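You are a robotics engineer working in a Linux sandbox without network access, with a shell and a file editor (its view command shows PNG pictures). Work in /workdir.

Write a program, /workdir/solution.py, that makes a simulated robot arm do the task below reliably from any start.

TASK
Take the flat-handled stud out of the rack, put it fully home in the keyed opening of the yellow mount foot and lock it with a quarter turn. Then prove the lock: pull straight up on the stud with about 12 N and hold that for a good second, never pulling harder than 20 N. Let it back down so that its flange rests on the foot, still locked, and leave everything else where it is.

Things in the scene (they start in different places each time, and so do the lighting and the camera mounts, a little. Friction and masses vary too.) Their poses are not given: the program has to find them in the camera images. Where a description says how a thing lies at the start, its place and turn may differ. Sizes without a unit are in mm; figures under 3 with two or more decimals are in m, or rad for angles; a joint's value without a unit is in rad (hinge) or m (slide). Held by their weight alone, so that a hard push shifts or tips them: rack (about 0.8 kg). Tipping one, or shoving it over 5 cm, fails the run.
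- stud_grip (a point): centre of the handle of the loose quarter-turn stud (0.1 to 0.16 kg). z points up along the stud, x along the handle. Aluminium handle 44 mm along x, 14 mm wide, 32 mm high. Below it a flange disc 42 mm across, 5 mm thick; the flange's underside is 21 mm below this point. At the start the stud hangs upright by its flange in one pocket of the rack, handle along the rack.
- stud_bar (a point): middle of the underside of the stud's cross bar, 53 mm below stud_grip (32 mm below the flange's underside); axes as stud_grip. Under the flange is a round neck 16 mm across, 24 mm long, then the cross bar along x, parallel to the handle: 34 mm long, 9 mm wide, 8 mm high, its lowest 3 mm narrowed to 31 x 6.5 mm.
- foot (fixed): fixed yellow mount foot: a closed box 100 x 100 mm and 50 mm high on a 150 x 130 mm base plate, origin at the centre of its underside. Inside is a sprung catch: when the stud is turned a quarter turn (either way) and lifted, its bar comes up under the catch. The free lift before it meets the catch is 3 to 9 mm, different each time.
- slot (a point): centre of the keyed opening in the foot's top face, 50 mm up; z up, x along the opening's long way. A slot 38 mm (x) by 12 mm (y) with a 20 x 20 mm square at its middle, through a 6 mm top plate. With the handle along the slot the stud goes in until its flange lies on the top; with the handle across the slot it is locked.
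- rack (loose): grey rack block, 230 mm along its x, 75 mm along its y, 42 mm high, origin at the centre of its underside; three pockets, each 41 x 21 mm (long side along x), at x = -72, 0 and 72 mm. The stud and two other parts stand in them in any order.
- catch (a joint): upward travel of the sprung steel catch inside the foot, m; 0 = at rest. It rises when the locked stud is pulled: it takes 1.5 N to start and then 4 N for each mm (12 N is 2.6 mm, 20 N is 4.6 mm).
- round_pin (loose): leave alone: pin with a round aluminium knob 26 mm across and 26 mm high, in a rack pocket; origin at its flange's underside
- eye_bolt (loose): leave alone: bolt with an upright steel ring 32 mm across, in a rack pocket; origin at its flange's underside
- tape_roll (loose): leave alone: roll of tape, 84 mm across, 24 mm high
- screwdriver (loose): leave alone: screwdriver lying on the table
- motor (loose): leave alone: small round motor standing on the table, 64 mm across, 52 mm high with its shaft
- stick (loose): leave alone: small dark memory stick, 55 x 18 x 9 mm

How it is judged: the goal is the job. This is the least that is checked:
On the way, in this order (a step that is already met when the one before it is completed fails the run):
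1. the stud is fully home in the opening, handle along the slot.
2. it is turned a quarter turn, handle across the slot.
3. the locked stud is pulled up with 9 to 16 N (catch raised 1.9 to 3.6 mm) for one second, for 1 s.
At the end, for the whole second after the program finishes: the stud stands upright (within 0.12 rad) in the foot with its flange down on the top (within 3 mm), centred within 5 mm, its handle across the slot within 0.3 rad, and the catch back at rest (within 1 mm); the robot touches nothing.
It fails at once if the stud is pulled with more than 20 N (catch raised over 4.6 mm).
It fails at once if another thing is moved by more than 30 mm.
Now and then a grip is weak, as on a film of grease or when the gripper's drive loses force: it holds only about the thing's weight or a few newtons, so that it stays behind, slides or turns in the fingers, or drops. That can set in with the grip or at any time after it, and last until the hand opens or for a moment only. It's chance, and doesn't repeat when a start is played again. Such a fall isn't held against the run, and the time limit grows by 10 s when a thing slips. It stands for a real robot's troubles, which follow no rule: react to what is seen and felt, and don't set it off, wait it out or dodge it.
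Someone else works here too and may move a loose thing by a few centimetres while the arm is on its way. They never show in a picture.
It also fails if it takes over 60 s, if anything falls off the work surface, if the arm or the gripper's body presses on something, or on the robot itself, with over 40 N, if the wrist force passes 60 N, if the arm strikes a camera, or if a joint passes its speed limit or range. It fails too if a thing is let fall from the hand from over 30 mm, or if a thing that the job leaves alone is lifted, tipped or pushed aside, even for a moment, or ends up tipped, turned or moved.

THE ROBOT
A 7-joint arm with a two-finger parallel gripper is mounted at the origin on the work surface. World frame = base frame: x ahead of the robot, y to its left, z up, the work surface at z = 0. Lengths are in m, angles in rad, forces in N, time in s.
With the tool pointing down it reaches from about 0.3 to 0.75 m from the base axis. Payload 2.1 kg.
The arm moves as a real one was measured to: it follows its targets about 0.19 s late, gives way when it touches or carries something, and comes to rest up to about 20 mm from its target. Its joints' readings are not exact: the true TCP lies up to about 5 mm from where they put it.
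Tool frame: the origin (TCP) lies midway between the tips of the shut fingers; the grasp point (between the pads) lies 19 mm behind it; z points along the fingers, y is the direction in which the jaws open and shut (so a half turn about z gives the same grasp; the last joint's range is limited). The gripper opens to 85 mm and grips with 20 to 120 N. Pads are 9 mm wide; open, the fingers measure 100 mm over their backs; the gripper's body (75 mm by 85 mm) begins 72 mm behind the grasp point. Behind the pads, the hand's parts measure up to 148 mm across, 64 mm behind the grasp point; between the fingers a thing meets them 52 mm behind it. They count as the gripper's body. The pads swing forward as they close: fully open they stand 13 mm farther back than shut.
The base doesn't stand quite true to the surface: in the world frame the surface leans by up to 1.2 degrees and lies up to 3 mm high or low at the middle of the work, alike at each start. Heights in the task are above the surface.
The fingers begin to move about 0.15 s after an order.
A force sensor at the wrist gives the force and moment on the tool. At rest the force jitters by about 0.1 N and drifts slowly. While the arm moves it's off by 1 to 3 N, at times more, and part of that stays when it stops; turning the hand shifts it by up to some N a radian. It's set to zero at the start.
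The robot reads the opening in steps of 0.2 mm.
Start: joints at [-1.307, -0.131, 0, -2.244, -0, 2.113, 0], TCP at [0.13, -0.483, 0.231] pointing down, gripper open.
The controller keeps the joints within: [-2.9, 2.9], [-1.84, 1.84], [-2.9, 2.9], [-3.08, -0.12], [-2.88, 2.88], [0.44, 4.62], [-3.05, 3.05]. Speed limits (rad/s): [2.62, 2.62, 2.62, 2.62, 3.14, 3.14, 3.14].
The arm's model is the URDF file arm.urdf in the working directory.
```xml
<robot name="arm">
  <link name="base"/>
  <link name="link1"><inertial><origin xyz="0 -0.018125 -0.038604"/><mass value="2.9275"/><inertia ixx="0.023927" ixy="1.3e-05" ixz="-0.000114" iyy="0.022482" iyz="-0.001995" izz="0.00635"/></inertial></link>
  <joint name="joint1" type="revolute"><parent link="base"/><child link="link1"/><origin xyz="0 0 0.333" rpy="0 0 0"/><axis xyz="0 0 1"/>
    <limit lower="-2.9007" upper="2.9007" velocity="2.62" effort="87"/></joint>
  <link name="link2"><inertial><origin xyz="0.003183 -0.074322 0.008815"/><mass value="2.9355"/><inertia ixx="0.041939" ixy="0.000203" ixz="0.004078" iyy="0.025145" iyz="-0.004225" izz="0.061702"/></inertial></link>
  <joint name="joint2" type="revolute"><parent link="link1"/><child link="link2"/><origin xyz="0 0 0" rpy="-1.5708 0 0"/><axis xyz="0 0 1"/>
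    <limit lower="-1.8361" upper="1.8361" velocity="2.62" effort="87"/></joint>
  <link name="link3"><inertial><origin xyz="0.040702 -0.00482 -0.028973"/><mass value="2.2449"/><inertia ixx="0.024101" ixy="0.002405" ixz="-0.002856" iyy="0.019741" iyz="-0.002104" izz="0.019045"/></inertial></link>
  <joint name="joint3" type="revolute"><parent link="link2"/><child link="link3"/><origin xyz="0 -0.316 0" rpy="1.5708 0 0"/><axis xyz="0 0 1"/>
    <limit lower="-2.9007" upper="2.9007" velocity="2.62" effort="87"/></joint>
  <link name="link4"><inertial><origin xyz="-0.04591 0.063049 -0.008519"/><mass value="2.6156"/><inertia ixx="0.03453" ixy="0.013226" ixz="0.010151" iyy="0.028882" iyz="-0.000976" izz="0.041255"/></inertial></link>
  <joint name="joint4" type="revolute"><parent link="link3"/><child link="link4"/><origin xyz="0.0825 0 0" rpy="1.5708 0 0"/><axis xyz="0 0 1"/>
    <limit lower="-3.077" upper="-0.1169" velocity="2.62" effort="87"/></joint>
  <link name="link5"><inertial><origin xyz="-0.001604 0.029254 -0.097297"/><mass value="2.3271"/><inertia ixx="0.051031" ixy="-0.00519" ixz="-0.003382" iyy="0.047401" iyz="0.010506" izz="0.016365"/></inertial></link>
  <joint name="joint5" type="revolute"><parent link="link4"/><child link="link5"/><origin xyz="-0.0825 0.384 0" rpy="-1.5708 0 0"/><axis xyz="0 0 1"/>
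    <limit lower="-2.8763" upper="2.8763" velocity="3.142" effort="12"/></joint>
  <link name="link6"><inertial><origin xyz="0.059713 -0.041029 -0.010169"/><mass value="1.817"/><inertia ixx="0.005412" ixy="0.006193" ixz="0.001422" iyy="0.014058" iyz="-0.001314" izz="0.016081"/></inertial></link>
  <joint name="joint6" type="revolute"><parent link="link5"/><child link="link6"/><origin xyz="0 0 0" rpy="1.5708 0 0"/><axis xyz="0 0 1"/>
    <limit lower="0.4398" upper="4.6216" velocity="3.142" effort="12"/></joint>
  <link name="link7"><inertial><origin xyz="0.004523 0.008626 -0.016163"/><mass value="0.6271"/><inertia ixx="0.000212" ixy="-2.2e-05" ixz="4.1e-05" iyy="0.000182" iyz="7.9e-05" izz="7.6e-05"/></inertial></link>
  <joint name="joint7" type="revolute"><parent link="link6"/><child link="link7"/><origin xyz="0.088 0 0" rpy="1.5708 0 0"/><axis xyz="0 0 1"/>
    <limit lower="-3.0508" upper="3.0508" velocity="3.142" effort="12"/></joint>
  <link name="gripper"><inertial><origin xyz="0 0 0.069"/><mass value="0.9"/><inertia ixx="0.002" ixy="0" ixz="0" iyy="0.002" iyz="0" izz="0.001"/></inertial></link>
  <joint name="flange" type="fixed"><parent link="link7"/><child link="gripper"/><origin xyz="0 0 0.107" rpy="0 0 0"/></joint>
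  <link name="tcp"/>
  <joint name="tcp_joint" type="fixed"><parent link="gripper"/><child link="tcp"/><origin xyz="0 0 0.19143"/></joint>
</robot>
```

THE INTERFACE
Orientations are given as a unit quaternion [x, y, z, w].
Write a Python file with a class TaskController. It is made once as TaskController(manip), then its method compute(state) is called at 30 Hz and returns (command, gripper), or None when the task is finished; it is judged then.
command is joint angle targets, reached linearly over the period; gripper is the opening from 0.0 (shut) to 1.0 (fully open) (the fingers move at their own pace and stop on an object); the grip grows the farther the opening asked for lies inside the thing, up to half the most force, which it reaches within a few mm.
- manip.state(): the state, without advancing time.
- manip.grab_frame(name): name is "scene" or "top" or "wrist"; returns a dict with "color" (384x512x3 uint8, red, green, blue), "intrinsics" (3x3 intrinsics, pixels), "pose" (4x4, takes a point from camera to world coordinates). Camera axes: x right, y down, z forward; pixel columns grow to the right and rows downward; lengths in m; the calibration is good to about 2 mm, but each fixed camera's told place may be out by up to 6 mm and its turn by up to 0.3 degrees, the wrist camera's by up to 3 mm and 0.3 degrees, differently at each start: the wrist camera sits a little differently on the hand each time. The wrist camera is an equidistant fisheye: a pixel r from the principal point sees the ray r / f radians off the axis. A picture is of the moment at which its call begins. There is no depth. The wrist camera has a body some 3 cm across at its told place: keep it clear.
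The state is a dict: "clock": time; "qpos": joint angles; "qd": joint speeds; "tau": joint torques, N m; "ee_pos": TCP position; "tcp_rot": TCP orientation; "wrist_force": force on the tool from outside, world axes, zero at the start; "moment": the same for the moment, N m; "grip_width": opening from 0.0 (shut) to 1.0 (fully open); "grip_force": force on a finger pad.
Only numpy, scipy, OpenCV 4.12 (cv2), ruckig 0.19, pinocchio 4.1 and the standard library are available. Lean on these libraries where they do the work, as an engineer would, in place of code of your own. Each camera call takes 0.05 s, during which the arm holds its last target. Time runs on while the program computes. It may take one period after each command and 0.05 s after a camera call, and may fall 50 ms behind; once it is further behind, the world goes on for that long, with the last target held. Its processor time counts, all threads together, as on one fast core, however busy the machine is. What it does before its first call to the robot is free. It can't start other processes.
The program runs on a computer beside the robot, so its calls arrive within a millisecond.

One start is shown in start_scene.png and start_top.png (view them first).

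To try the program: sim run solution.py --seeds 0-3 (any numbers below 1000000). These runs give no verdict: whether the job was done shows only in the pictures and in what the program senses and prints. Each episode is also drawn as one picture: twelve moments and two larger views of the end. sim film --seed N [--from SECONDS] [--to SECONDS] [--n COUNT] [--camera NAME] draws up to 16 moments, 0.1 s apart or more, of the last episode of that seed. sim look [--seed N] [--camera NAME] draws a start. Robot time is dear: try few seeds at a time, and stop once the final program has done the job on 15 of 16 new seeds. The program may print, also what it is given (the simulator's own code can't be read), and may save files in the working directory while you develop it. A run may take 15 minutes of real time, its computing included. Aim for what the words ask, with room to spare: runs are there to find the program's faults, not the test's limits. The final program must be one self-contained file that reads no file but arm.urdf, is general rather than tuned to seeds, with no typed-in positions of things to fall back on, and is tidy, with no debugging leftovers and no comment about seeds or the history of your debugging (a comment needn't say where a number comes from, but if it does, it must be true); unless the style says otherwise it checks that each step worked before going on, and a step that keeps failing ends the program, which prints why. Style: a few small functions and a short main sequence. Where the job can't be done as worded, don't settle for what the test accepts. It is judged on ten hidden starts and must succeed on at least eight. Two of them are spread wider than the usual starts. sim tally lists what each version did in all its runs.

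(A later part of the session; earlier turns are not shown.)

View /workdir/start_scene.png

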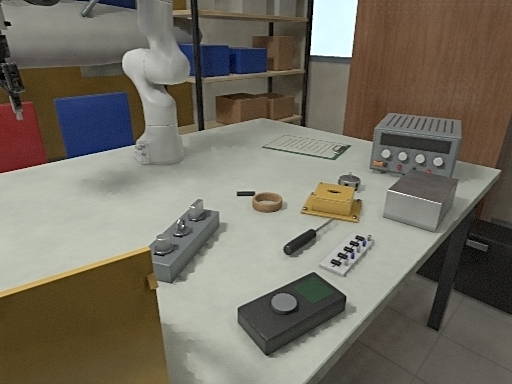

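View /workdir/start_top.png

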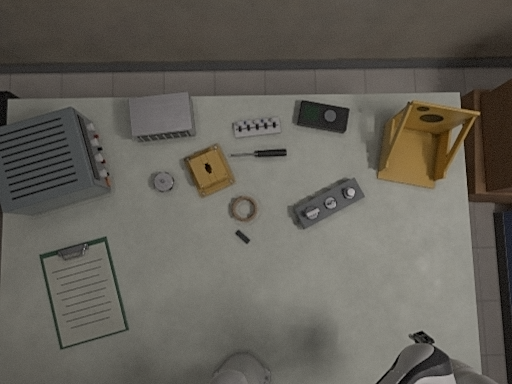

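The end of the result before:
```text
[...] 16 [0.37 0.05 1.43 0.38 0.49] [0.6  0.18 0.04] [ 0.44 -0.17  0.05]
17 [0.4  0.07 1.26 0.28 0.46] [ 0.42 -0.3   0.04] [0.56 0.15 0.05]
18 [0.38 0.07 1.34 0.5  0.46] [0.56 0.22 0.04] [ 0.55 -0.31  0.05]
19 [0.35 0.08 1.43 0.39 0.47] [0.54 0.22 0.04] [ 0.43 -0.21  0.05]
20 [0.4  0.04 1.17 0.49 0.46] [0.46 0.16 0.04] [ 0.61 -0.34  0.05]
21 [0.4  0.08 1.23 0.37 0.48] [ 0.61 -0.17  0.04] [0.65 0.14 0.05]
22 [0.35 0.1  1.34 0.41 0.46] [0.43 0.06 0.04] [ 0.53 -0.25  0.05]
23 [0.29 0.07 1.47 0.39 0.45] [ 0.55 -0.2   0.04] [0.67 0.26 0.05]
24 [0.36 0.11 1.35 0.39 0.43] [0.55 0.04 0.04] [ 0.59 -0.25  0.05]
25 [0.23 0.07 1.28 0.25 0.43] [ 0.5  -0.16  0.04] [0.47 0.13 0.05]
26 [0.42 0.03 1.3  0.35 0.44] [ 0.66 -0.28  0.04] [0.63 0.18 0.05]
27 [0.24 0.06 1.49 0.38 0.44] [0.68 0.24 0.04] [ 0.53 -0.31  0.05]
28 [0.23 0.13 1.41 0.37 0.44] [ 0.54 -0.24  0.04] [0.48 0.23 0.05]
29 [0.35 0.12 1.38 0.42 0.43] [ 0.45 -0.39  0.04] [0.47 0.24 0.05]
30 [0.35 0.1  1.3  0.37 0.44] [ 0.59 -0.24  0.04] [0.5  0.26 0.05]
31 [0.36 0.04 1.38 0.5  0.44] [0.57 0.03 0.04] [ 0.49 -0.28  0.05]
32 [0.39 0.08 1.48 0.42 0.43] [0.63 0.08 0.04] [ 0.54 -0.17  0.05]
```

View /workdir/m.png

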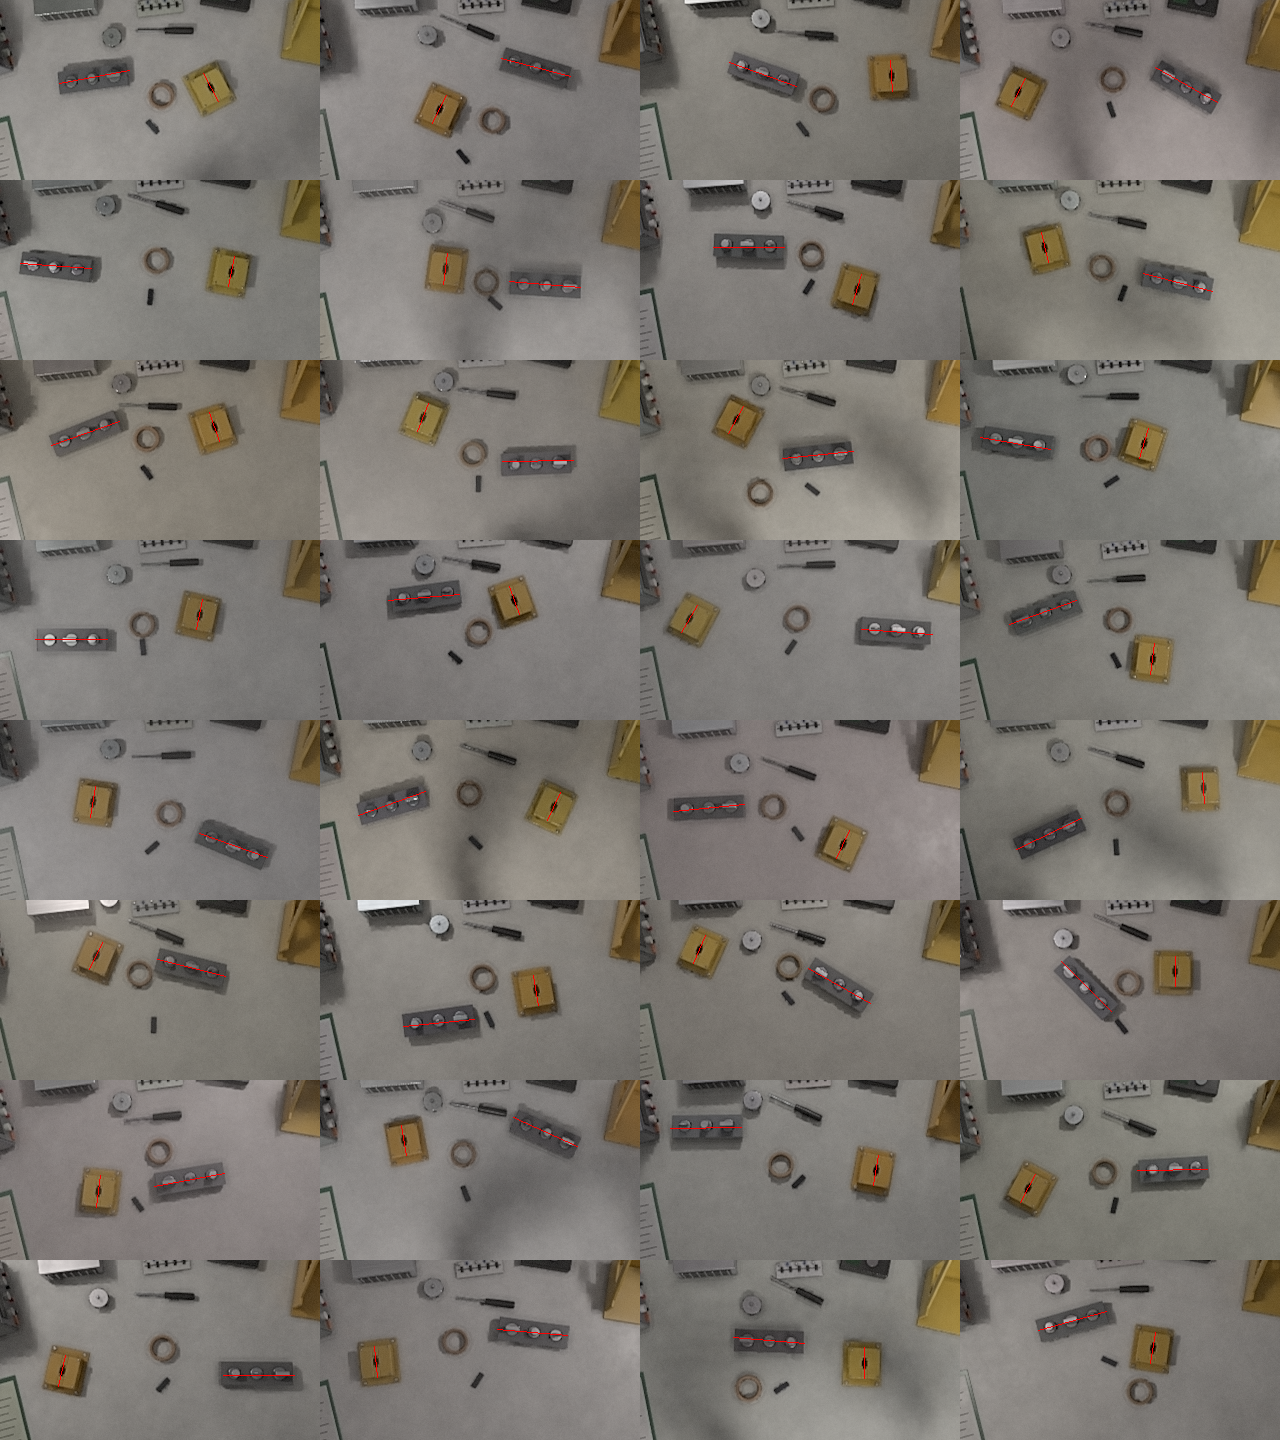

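```bash
cd /workdir; cat > m0.py <<'E'
import pickle,os
np.set_printoptions(precision=4,suppress=True,linewidth=150)
DT=1/30
DOWN=np.diag([1.,-1,-1])
def wrap(a,p=2*np.pi): return (a+p/2)%p-p/2
class Arm:
    def __init__(s,m):
        s.m=m;s.model=pin.buildModelFromUrdf('arm.urdf');s.data=s.model.createData();s.tcp=s.model.getFrameId('tcp')
        s.st=m.state();s.q=np.array(s.st['qpos']);s.goal=s.pose();s.grip=1.;s.bias=np.zeros(7);s.log=[]
    def pose(s):
        R=Rotation.from_quat(s.st['tcp_rot']).as_matrix()
        return np.r_[s.st['ee_pos'],np.arctan2(R[1,0],R[0,0])]
    def ik(s,g):
        q=s.q.copy();R=rot_z(g[3])@DOWN
        for _ in range(3):
            J=pin.computeFrameJacobian(s.model,s.data,q,s.tcp,pin.LOCAL_WORLD_ALIGNED);T=pin.updateFramePlacement(s.model,s.data,s.tcp)
            e=np.r_[g[:3]-T.translation,pin.log3(R@T.rotation.T)]
            k=[0,1,3,4,5,6];q[k]+=np.linalg.solve(J[:,k],e)
        return q
    def step(s,g):
        s.goal=np.array(g);s.q=s.ik(s.goal)
        s.log.append(dict(s.st,goal=s.goal,q=s.q,cmd=s.q+s.bias))
        s.st=yield s.q+s.bias,s.grip
    def move(s,g,T):
        a=s.goal;n=int(T/DT)
        for i in range(1,n+1):
            t=i/n;yield from s.step(a+(g-a)*t**3*(10-15*t+6*t*t))
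    def hold(s,T,ki=0):
        for i in range(int(T/DT)):
            s.bias+=ki*DT*(s.q-s.st['qpos']);yield from s.step(s.goal)
class TaskController:
    def __init__(s,m): s.m=m;s.g=None
    def compute(s,st):
        try:
            if s.g is None: s.g=s.main();return next(s.g)
            return s.g.send(st)
        except StopIteration: return None
    def main(s):
        a=Arm(s.m);F=[];f=s.m.grab_frame('top');v=View(f,False);r=find_rack(v);ft=find_foot(v)
        def go(g,T):
            yield from a.move(g,T);yield from a.hold(.7);e=a.pose()-g
            yield from a.hold(1.2,2.5);print(a.st['clock'],e*1e3,(a.pose()-g)*1e3,a.st['wrist_force']);F.append((s.m.state(),s.m.grab_frame('wrist')))
        for o,zs in((r,(.19,.12)),(ft,(.15,.1,.07))):
            b=np.arctan2(o[1][1],o[1][0]);y=b+wrap(o[2]-b,np.pi)
            for k,z in enumerate(zs): yield from go(np.r_[o[1][:2],z,y],2.2 if k==0 else 1)
        a.grip=.17
        yield from go(a.goal+[0,0,0,np.pi/2],1.5)
        pickle.dump((a.log,F,f,r,ft),open('d/probe_%d.pkl'%len([f for f in os.listdir('d') if f.startswith('probe')]),'wb'))
E
cat v0.py m0.py > p1.py; sim run p1.py --seeds 0-1; python3 -c "
import pickle,cv2,numpy as np
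I=[f['color'][...,::-1] for k in (0,1) for s,f in pickle.load(open(f'd/probe_{k}.pkl','rb'))[1]]
cv2.imwrite('m.png',np.vstack([np.hstack(I[k:k+3]) for k in range(0,12,3)]))"; python3 -c "import matplotlib"
```

View /workdir/m.png

```text
seed 0: ran (22.37 s, 0.42 s of it while the program computed)
  peaks (forces smoothed over 0.04 s; joint_speed as a share of its limit): {'wrist_N': 1.04, 'joint_speed': 0.6}
  printed:
    4.575 [-2.1498 -0.2526 -5.9874 20.8248] [ 0.5074  0.1107 -0.4024 -1.2034] [-0.9412  0.3328 -0.4527]
    7.525 [ 1.1424 -0.4387 -0.1588 -1.7694] [-0.8227  0.4041  1.1284 -1.5402] [-0.5617  0.2081 -0.3053]
    11.675 [-7.325  -2.4478  0.0932 -4.0295] [ 1.3828  0.7369 -1.1407 -3.8954] [-7.4654 -1.7462 -0.3183]
    14.625 [ 0.7021  0.4665  0.8916 -4.1008] [ 0.1602  0.2783  0.332  -3.8751] [-7.1405 -1.8409 -0.3591]
    17.575 [-5.3825 -1.7749  7.0641 -3.8511] [ 1.7978  0.8503 -0.8196 -3.7576] [-7.4933 -1.8456 -0.5779]
    21.025 [ 2.1405  0.9984 -0.6846 -2.6174] [ 1.8471  0.8698 -0.7863  0.4452] [ -9.1322 -13.6579  -0.2599]
seed 1: ran (22.41 s, 0.46 s of it while the program computed)
  peaks (forces smoothed over 0.04 s; joint_speed as a share of its limit): {'wrist_N': 1.75, 'joint_speed': 0.65}
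  printed:
    4.6083 [ -2.1637   0.1272  -6.9766 -21.1475] [-0.1072 -0.0123 -0.1886  1.224 ] [-6.8913 10.1021 -0.3289]
    7.5583 [ 1.2895  0.266  -0.3032  1.1358] [-0.9259 -0.3637  1.1544  1.0887] [-7.0279  9.8738  0.1991]
    11.7083 [-7.2119  0.7267  2.8427 39.4302] [ 1.7767 -0.8558 -1.1443 -2.164 ] [ 0.6576  9.2184 -0.0276]
    14.6583 [ 0.7382 -0.2578  1.1149 -1.7392] [ 0.2196 -0.0584  0.3545 -2.0027] [ 0.4969  9.6527 -0.0384]
    17.6083 [-5.5955  2.3714  7.1043 -1.9663] [ 1.9556 -0.729  -0.7883 -2.0177] [0.137  9.623  0.1661]
    21.0583 [  2.3917  -0.2861  -1.0757 -32.9954] [ 1.416   0.1226 -1.3857  2.1766] [-8.0416  8.6055  0.2215]
seed 0 drawn, picture: /workdir/pics/film_3_0.png
seed 1 drawn, picture: /workdir/pics/film_3_1.png
2 run
Traceback (most recent call last):
  File "<string>", line 1, in <module>
    import matplotlib
ModuleNotFoundError: No module named 'matplotlib'
```

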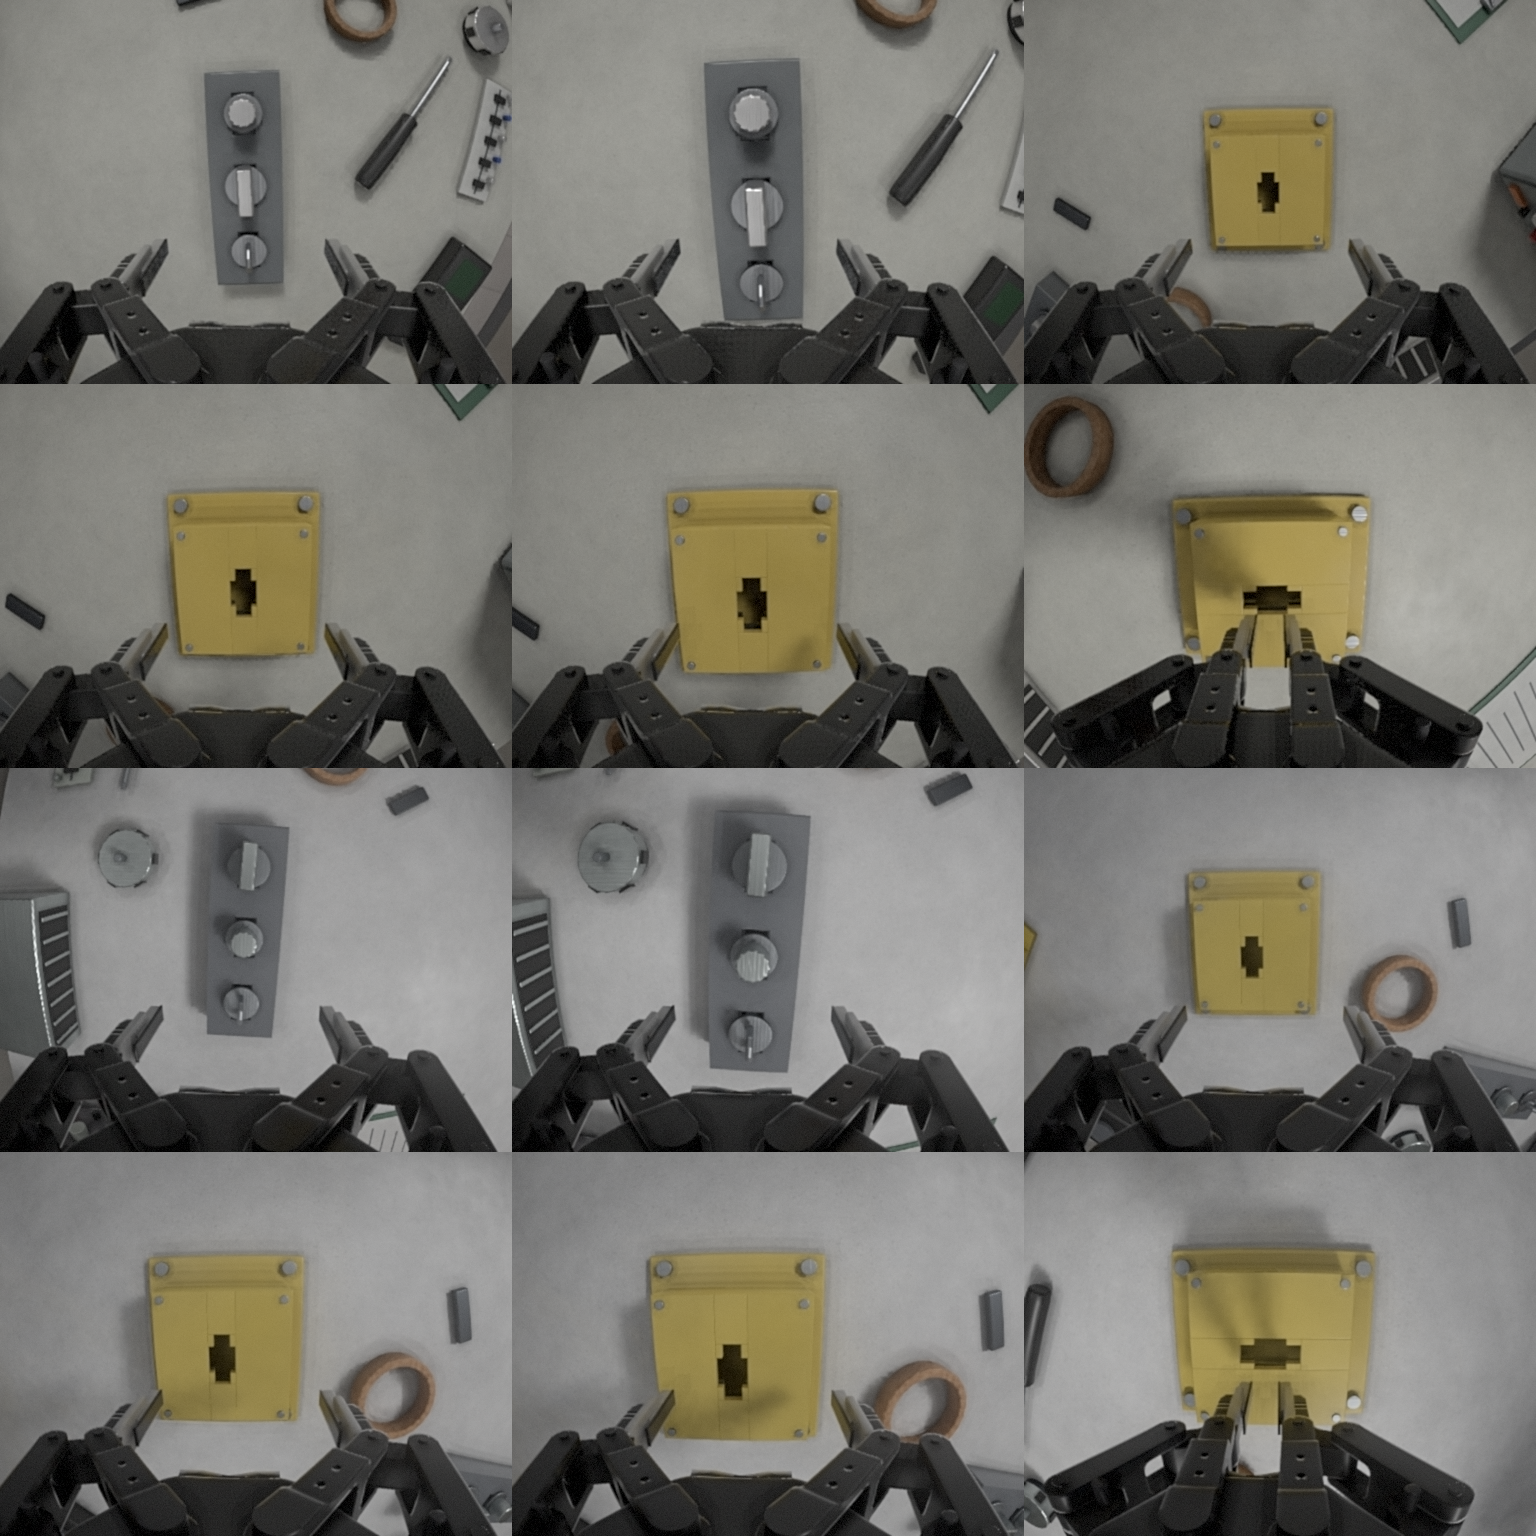

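```bash
cd /workdir; cat > plot.py <<'E'
import cv2,numpy as np
def plot(t,rows,fn='m.png',W=1500,H=170):
    O=[];C=[(0,0,220),(0,150,0),(220,0,0),(0,0,0),(200,0,200),(0,160,200),(160,160,0)]
    for name,Y in rows:
        Y=np.array(Y,float).reshape(len(t),-1);im=np.full((H,W,3),255,np.uint8);lo,hi=Y.min(),Y.max()+1e-9
        X=lambda t_:(t_-t[0])/(t[-1]-t[0])*(W-1);V=lambda y:H-5-(y-lo)/(hi-lo)*(H-10)
        for s in range(int(t[0])+1,int(t[-1])+1):
            cv2.line(im,(int(X(s)),0),(int(X(s)),H),(225,)*3);cv2.putText(im,str(s),(int(X(s)),H-3),0,.35,(90,)*3)
        cv2.line(im,(0,int(V(0))),(W,int(V(0))),(170,)*3);cv2.line(im,(0,0),(W,0),(0,0,0))
        for k in range(Y.shape[1]): cv2.polylines(im,[np.c_[X(t),V(Y[:,k])].astype(np.int32)],False,C[k%7],1,cv2.LINE_AA)
        cv2.putText(im,f'{name} [{lo:.2f},{hi:.2f}]',(5,14),0,.5,(0,0,0));O.append(im)
    cv2.imwrite(fn,np.vstack(O))
E
cat > t1.py <<'E'
from plot import *;import pickle
np.set_printoptions(precision=4,suppress=True,linewidth=150)
for k in (0,1):
  L,F,*_=pickle.load(open(f'd/probe_{k}.pkl','rb'));g=lambda k:np.array([l[k] for l in L])
  t=g('clock');e=g('cmd')-g('qpos');v=g('qd')
  for j in range(7):
    m=abs(v[:,j])>.01
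    if m.sum()>10:
        A=np.c_[v[:,j],np.sign(v[:,j]),np.ones(len(t)),np.gradient(v[:,j])*30][m];x=np.linalg.lstsq(A,e[m,j])[0];print(j,x,(A@x-e[m,j]).std())
  from scipy.spatial.transform import Rotation as R
  for st,f in F:
    T=np.eye(4);T[:3,:3]=R.from_quat(st['tcp_rot']).as_matrix();T[:3,3]=st['ee_pos'];X=np.linalg.inv(T)@f['pose'];print(X[:3,3],X[:3,2],f['intrinsics'][:2].ravel())
plot(t,[(f'j{j} err, qd*100',np.c_[np.clip((g('q')-g('qpos'))[:,j]*1e3,-15,15),np.clip(e[:,j]*1e3,-15,15),np.clip(v[:,j]*100,-15,15)]) for j in range(7)]+[('F',g('wrist_force'))])
E
python3 t1.py
```

View /workdir/m.png

```text
0 [0.1969 0.0075 0.0075 0.0237] 0.0019018369212832299
1 [ 0.2425  0.0196 -0.0164  0.0338] 0.00916783471844334
3 [0.2695 0.0229 0.001  0.0276] 0.010225213333054138
5 [ 0.1747  0.0276 -0.0095  0.019 ] 0.005989219149920597
6 [ 0.2162  0.0264 -0.0068  0.0198] 0.005015247980372965
[-0.0712 -0.006  -0.1707] [ 0.2509 -0.0005  0.968 ] [321.3271   0.     255.0591   0.     321.3271 189.3601]
[-0.0712 -0.006  -0.1707] [ 0.2509 -0.0005  0.968 ] [321.3271   0.     255.0591   0.     321.3271 189.3601]
[-0.0712 -0.006  -0.1707] [ 0.2509 -0.0005  0.968 ] [321.3271   0.     255.0591   0.     321.3271 189.3601]
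[-0.0712 -0.006  -0.1707] [ 0.2508 -0.0005  0.968 ] [321.3271   0.     255.0591   0.     321.3271 189.3601]
[-0.0712 -0.006  -0.1707] [ 0.2508 -0.0005  0.968 ] [321.3271   0.     255.0591   0.     321.3271 189.3601]
[-0.0712 -0.006  -0.1707] [ 0.2508 -0.0005  0.968 ] [321.3271   0.     255.0591   0.     321.3271 189.3601]
0 [ 0.2034  0.018  -0.0021  0.0205] 0.004150826076488415
1 [ 0.2501  0.0187 -0.0163  0.0359] 0.010858495725945024
2 [0.1245 0.0061 0.0082 0.0204] 0.01638519212026534
3 [0.2487 0.0269 0.0012 0.0298] 0.011121786695710428
5 [ 0.1477  0.0292 -0.0073  0.0213] 0.006922955421927543
6 [0.228  0.0254 0.0004 0.0189] 0.008904587211486787
[-0.0712 -0.006  -0.1707] [ 0.2508 -0.0005  0.968 ] [321.3271   0.     255.0591   0.     321.3271 189.3601]
[-0.0712 -0.006  -0.1707] [ 0.2508 -0.0005  0.968 ] [321.3271   0.     255.0591   0.     321.3271 189.3601]
[-0.0712 -0.006  -0.1707] [ 0.2508 -0.0005  0.968 ] [321.3271   0.     255.0591   0.     321.3271 189.3601]
[-0.0712 -0.006  -0.1707] [ 0.2508 -0.0005  0.968 ] [321.3271   0.     255.0591   0.     321.3271 189.3601]
[-0.0712 -0.006  -0.1707] [ 0.2508 -0.0005  0.968 ] [321.3271   0.     255.0591   0.     321.3271 189.3601]
[-0.0712 -0.006  -0.1707] [ 0.2508 -0.0005  0.968 ] [321.3271   0.     255.0591   0.     321.3271 189.3601]
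```

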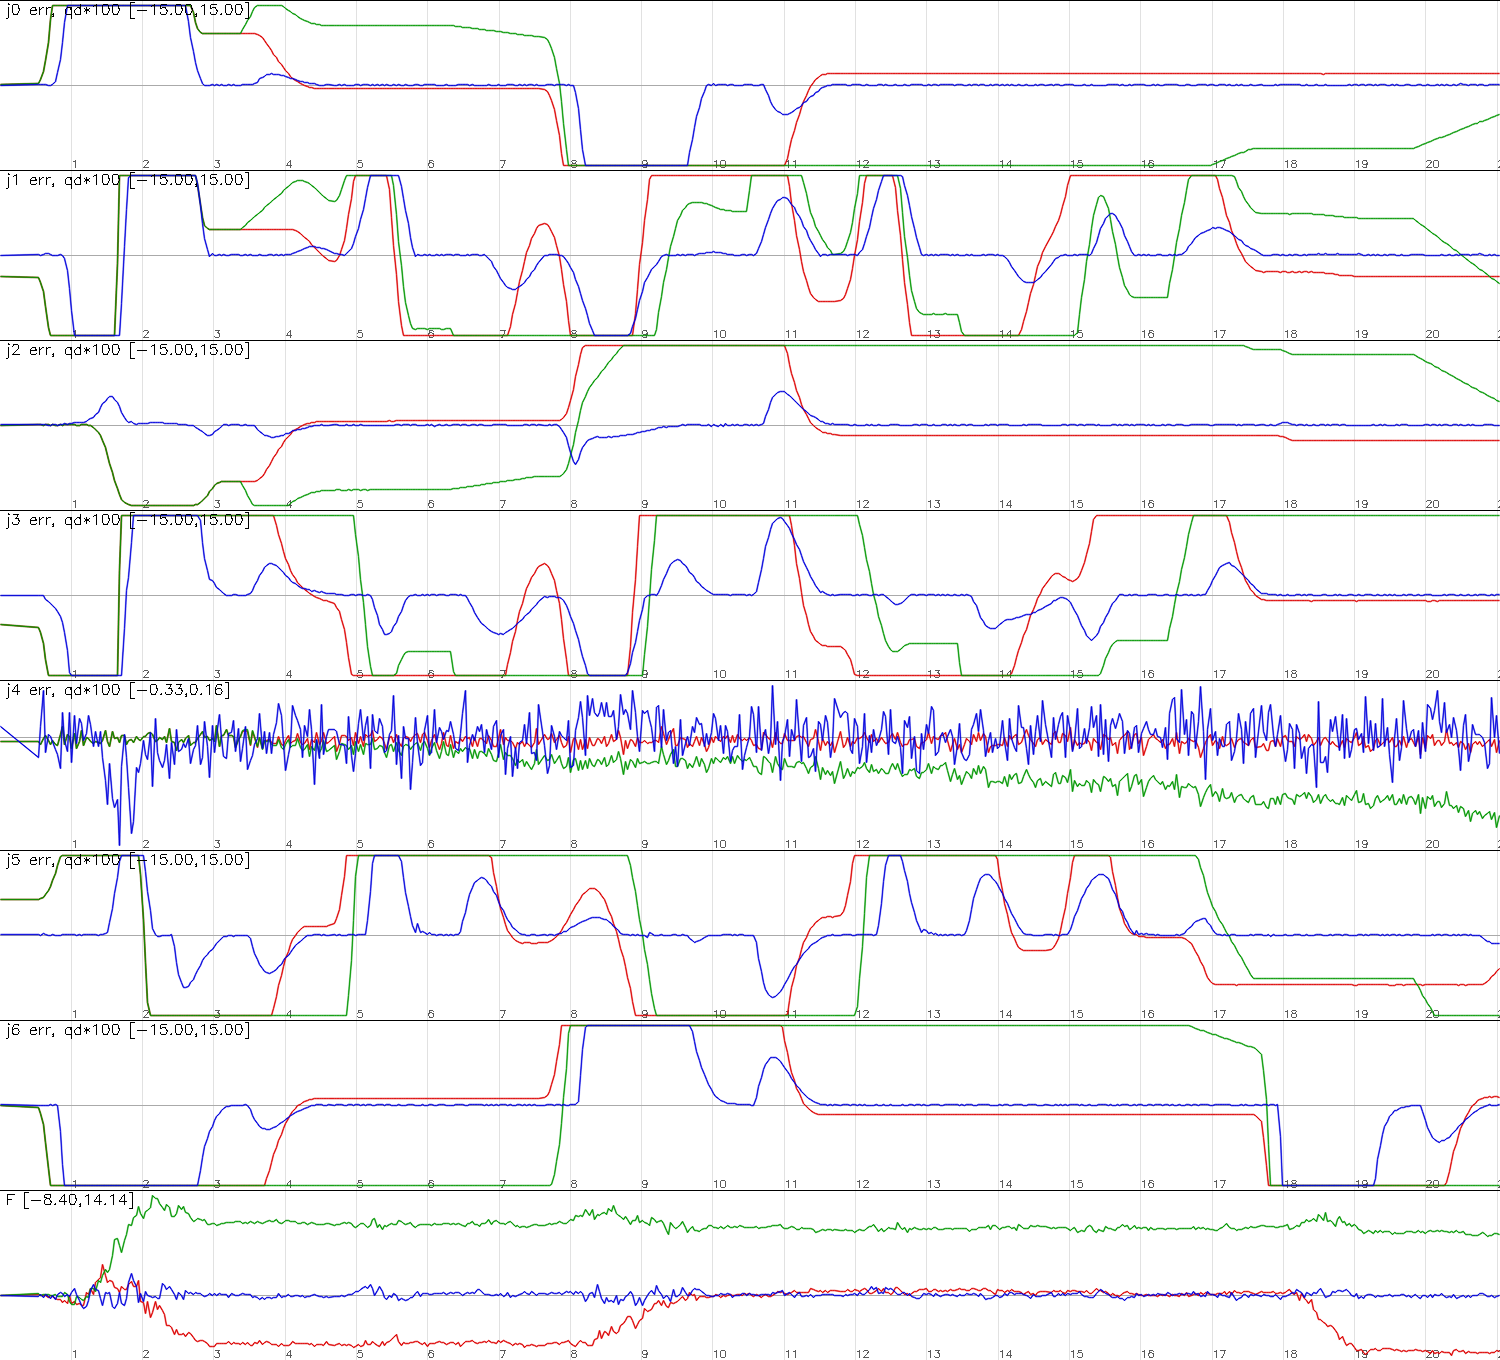

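```bash
cd /workdir; cat > t2.py <<'E'
from plot import *;import pickle,pinocchio as pin
np.set_printoptions(precision=3,suppress=True,linewidth=170)
M=pin.buildModelFromUrdf('arm.urdf');D=M.createData();fid=M.getFrameId('tcp')
for lag in (1,2,3,4):
 A=[];B=[]
 for k in (0,1):
  L,F,*_=pickle.load(open(f'd/probe_{k}.pkl','rb'));g=lambda k:np.array([l[k] for l in L])
  t=g('clock');q=g('qpos');e=np.roll(g('cmd'),lag,0)-q;v=g('qd');tau=g('tau')-np.array([pin.computeGeneralizedGravity(M,D,x).copy() for x in q])
  for i in range(5,len(t)):
    J=pin.computeFrameJacobian(M,D,q[i],M.getFrameId('gripper'),pin.LOCAL_WORLD_ALIGNED);P=J[:3].T@J[:3];Q=J[3:].T@J[3:]
    A.append(np.c_[np.diag(e[i]),P@e[i],Q@e[i],-np.diag(v[i]),-P@v[i],-Q@v[i],np.eye(7)]);B.append(tau[i])
 A=np.vstack(A);B=np.hstack(B);x=np.linalg.lstsq(A,B)[0];print(lag,x[:9],x[9:18],x[18:],(A@x-B).reshape(-1,7).std(0))
plot(t[5:],[(f'j{j} tau, qd',np.c_[tau[:,j],np.clip(v[:,j]*10,-1,1)][5:]) for j in range(7)])
E
python3 t2.py
```

View /workdir/m.png

```text
1 [ 33.85   33.763  47.562  25.206 563.53   22.762  11.589 153.395   5.769] [  7.25    7.142  10.339   6.085 -10.478   2.996   2.039  21.664   1.217] [ 0.45  -0.711  0.418  0.605  0.081  0.159  0.024] [0.253 0.34  0.128 0.355 0.112 0.143 0.203]
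2 [ 37.755  34.286  48.297  27.341 391.949  23.605  12.447 235.323   9.466] [ 6.763  7.086 10.096  6.323 -5.494  2.798  1.88  28.609  1.652] [ 0.448 -0.426  0.403  0.378  0.052  0.095  0.008] [0.177 0.217 0.094 0.223 0.071 0.087 0.118]
3 [ 40.218  32.05   48.921  26.76  189.794  24.146  10.617 350.429  13.983] [ 5.756  6.634  7.583  5.846  1.036  2.252  1.261 34.177  1.947] [ 0.433 -0.062  0.384  0.076  0.019  0.003 -0.003] [0.082 0.107 0.062 0.075 0.021 0.032 0.027]
4 [ 41.128  30.278  49.048  23.348  78.401  24.97    7.923 453.519  16.752] [ 4.366  6.303  2.081  4.673  5.896  1.448  0.632 31.516  1.754] [ 0.413  0.253  0.37  -0.171  0.001 -0.072 -0.004] [0.149 0.168 0.109 0.151 0.046 0.041 0.07 ]
```

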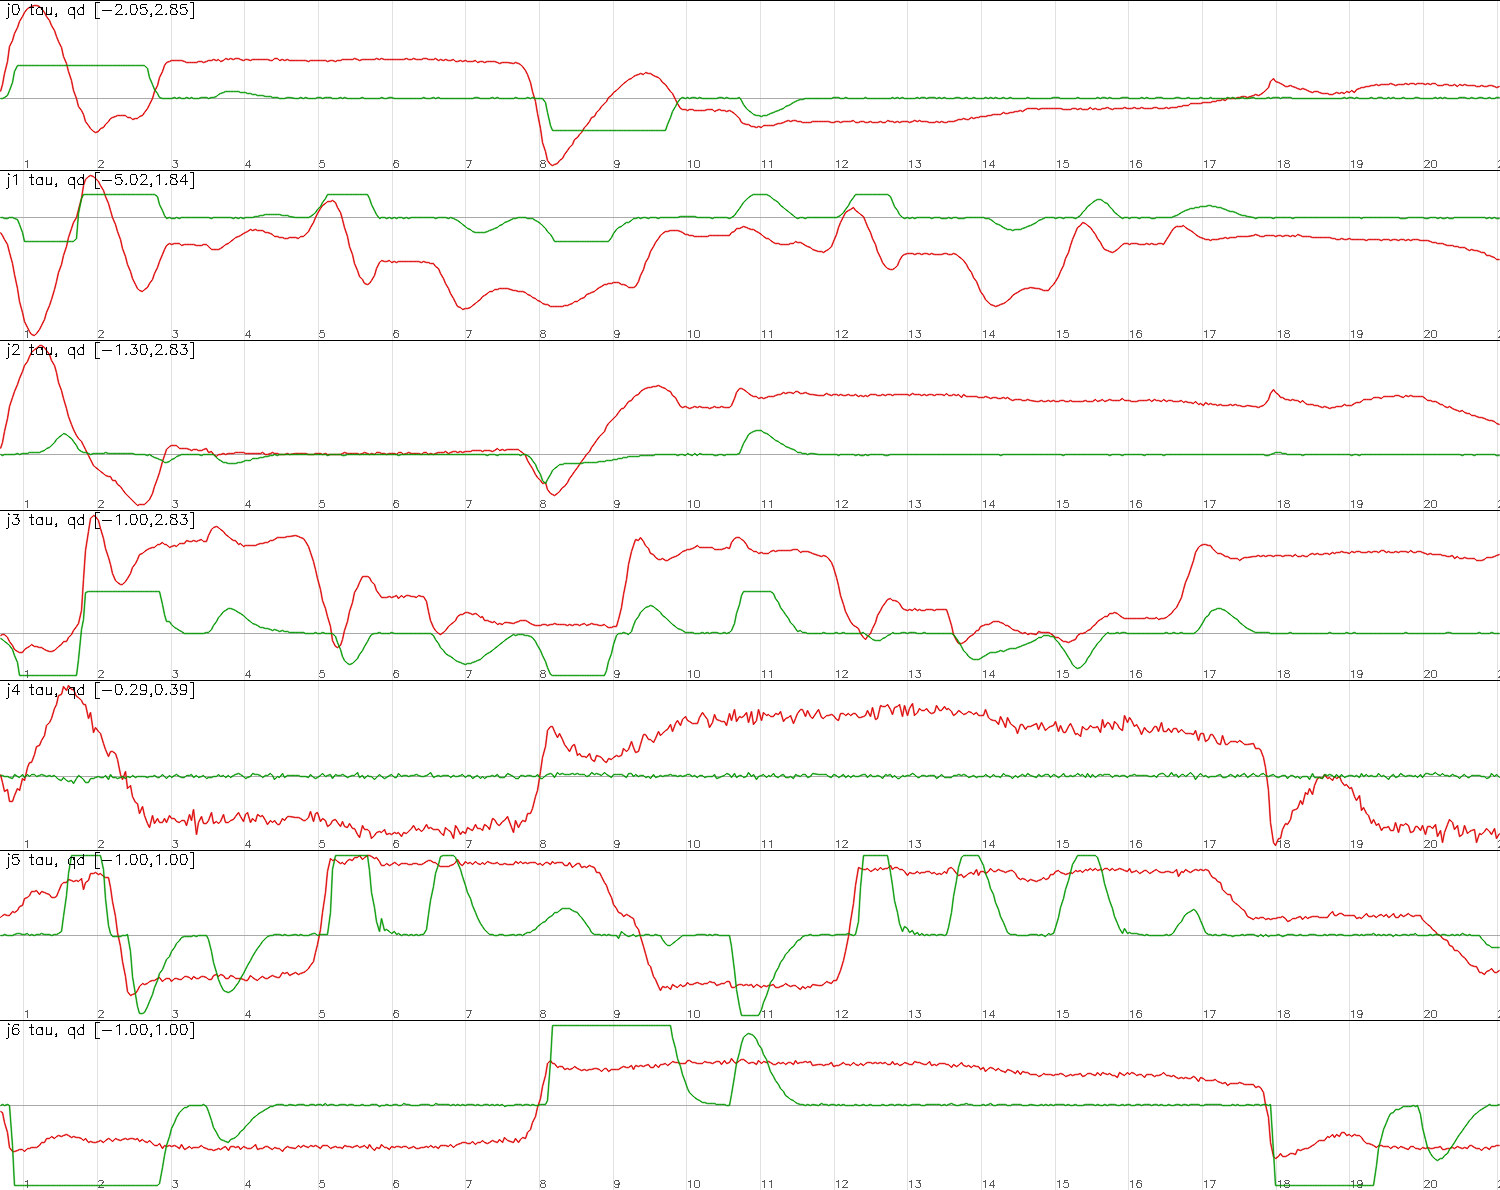

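```bash
cd /workdir; cat > t3.py <<'E'
from plot import *;import pickle,pinocchio as pin,sys
np.set_printoptions(precision=3,suppress=True,linewidth=170)
M=pin.buildModelFromUrdf('arm.urdf');D=M.createData()
Kq=np.array([40,30,50,25,35,25,10.])
def load(fn,lag,fr):
  L=pickle.load(open(fn,'rb'))[0];g=lambda k:np.array([l[k] for l in L])
  t=g('clock');q=g('qpos');c=g('cmd');e=np.array([np.interp(t-lag,t,c[:,j]) for j in range(7)]).T-q;v=g('qd');tau=g('tau')-np.array([pin.computeGeneralizedGravity(M,D,x).copy() for x in q])
  J=np.array([pin.computeFrameJacobian(M,D,x,M.getFrameId(fr),pin.LOCAL_WORLD_ALIGNED).copy() for x in q])
  return t,q,e,v,tau,J
fs=['d/probe_0.pkl','d/probe_1.pkl'];best=(9,)
for fr in('gripper','tcp'):
 for lag in (.1,.105,.11,.115):
  A=[];B=[]
  for f in fs:
   t,q,e,v,tau,JJ=load(f,lag,fr)
   for i in range(5,len(t)):
    J=JJ[i];P=J[:3].T@J[:3];Q=J[3:].T@J[3:]
    A.append(np.c_[Kq*e[i],P@e[i],Q@e[i],-np.diag(v[i]),-P@v[i],-Q@v[i],np.eye(7)]);B.append(tau[i])
  A=np.vstack(A);B=np.hstack(B);x=np.linalg.lstsq(A,B)[0];r=(A@x-B);print(fr,lag,x[:3],x[3:12],x[12:],r.reshape(-1,7).std(0))
  if r.std()<best[0]:best=(r.std(),fr,lag,x)
_,fr,lag,x=best
for f in fs:
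  t,q,e,v,tau,JJ=load(f,lag,fr);a=np.gradient(v,t,axis=0)
  r=tau-x[12:]-np.array([pin.rnea(M,D,*z).copy()-pin.computeGeneralizedGravity(M,D,z[0]) for z in zip(q,v,a)])
  for j in range(7):
    m=abs(v[:,j])>.015
    if m.sum()>10:
        A=np.c_[np.sign(v[:,j]),np.ones(len(t)),v[:,j],a[:,j]][m];y=np.linalg.lstsq(A,r[m,j])[0];print(j,y,(A@y-r[m,j]).std().round(3))
print(q[100:110].std(0)*1e3,v[-20:].std(0))
E
python3 t3.py
```

```text
gripper 0.1 [  1.012 358.793  14.069] [ 5.821  6.321  8.604  5.556  3.243  2.603  1.192 35.002  1.953] [ 0.431 -0.051  0.376  0.06   0.     0.004 -0.001] [0.088 0.106 0.069 0.076 0.024 0.035 0.029]
gripper 0.105 [  1.009 373.909  14.567] [ 5.585  6.305  7.876  5.474  3.668  2.436  1.144 34.942  1.948] [ 0.428 -0.003  0.374  0.022 -0.001 -0.008 -0.003] [0.078 0.102 0.066 0.065 0.021 0.03  0.021]
gripper 0.11 [  1.006 388.976  15.047] [ 5.345  6.287  7.06   5.389  4.071  2.261  1.095 34.738  1.935] [ 0.424  0.045  0.373 -0.016 -0.002 -0.021 -0.004] [0.072 0.103 0.065 0.063 0.022 0.026 0.021]
gripper 0.115 [  1.002 403.763  15.5  ] [ 5.102  6.267  6.155  5.299  4.439  2.078  1.045 34.367  1.915] [ 0.421  0.092  0.372 -0.053 -0.002 -0.033 -0.006] [0.075 0.109 0.066 0.072 0.025 0.025 0.029]
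tcp 0.1 [  1.163 262.991  12.179] [  6.615   5.2     8.206   6.708 -32.744   4.523   1.432  24.308   1.669] [ 0.444 -0.209  0.354  0.048 -0.041 -0.061  0.002] [0.097 0.29  0.236 0.289 0.118 0.201 0.04 ]
tcp 0.105 [  1.166 272.235  12.456] [  6.381   5.103   7.681   6.639 -31.989   4.373   1.38   24.064   1.645] [ 0.441 -0.175  0.351  0.016 -0.042 -0.074  0.001] [0.108 0.293 0.243 0.281 0.117 0.209 0.035]
tcp 0.11 [  1.167 281.042  12.704] [  6.141   5.003   7.091   6.563 -31.246   4.212   1.327  23.69    1.615] [ 0.439 -0.143  0.349 -0.014 -0.043 -0.086 -0.   ] [0.124 0.297 0.25  0.275 0.117 0.216 0.034]
tcp 0.115 [  1.169 289.214  12.916] [  5.898   4.898   6.437   6.48  -30.532   4.04    1.273  23.173   1.577] [ 0.437 -0.113  0.347 -0.042 -0.044 -0.097 -0.001] [0.143 0.303 0.259 0.271 0.116 0.223 0.038]
0 [ 0.312  0.312 -0.536 -0.01 ] 0.115
1 [ 1.274 -1.853 -0.331  0.151] 0.18
3 [ 0.952  1.035 -0.041  0.064] 0.059
5 [0.707 0.018 0.129 0.041] 0.024
6 [ 0.541  0.02  -0.035  0.03 ] 0.021
0 [ 0.849 -0.222 -0.541 -0.035] 0.149
1 [ 1.187 -1.991  0.078  0.154] 0.194
2 [0.426 0.439 1.952 0.283] 0.291
3 [0.932 1.145 0.011 0.056] 0.125
5 [0.701 0.154 0.005 0.036] 0.063
6 [ 0.519 -0.006 -0.065  0.027] 0.037
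[1.581 0.066 1.684 3.848 0.01  4.438 2.769] [0.001 0.001 0.001 0.    0.001 0.007 0.017]
```

```bash
cd /workdir; python3 -c "
import pickle,cv2,numpy as np
I=[f['color'][...,::-1] for k in (0,1) for s,f in pickle.load(open(f'd/probe_{k}.pkl','rb'))[1]]
c=lambda i,x,y,n:cv2.resize(I[i][y-n:y+n,x-n:x+n],(500,500),interpolation=cv2.INTER_CUBIC)
cv2.imwrite('m.png',np.vstack([np.hstack([c(1,245,210,50),c(7,247,98,50),c(7,240,230,80)]),np.hstack([c(4,240,200,100),c(10,225,200,100),c(5,245,220,60)])]))"
```

View /workdir/m.png

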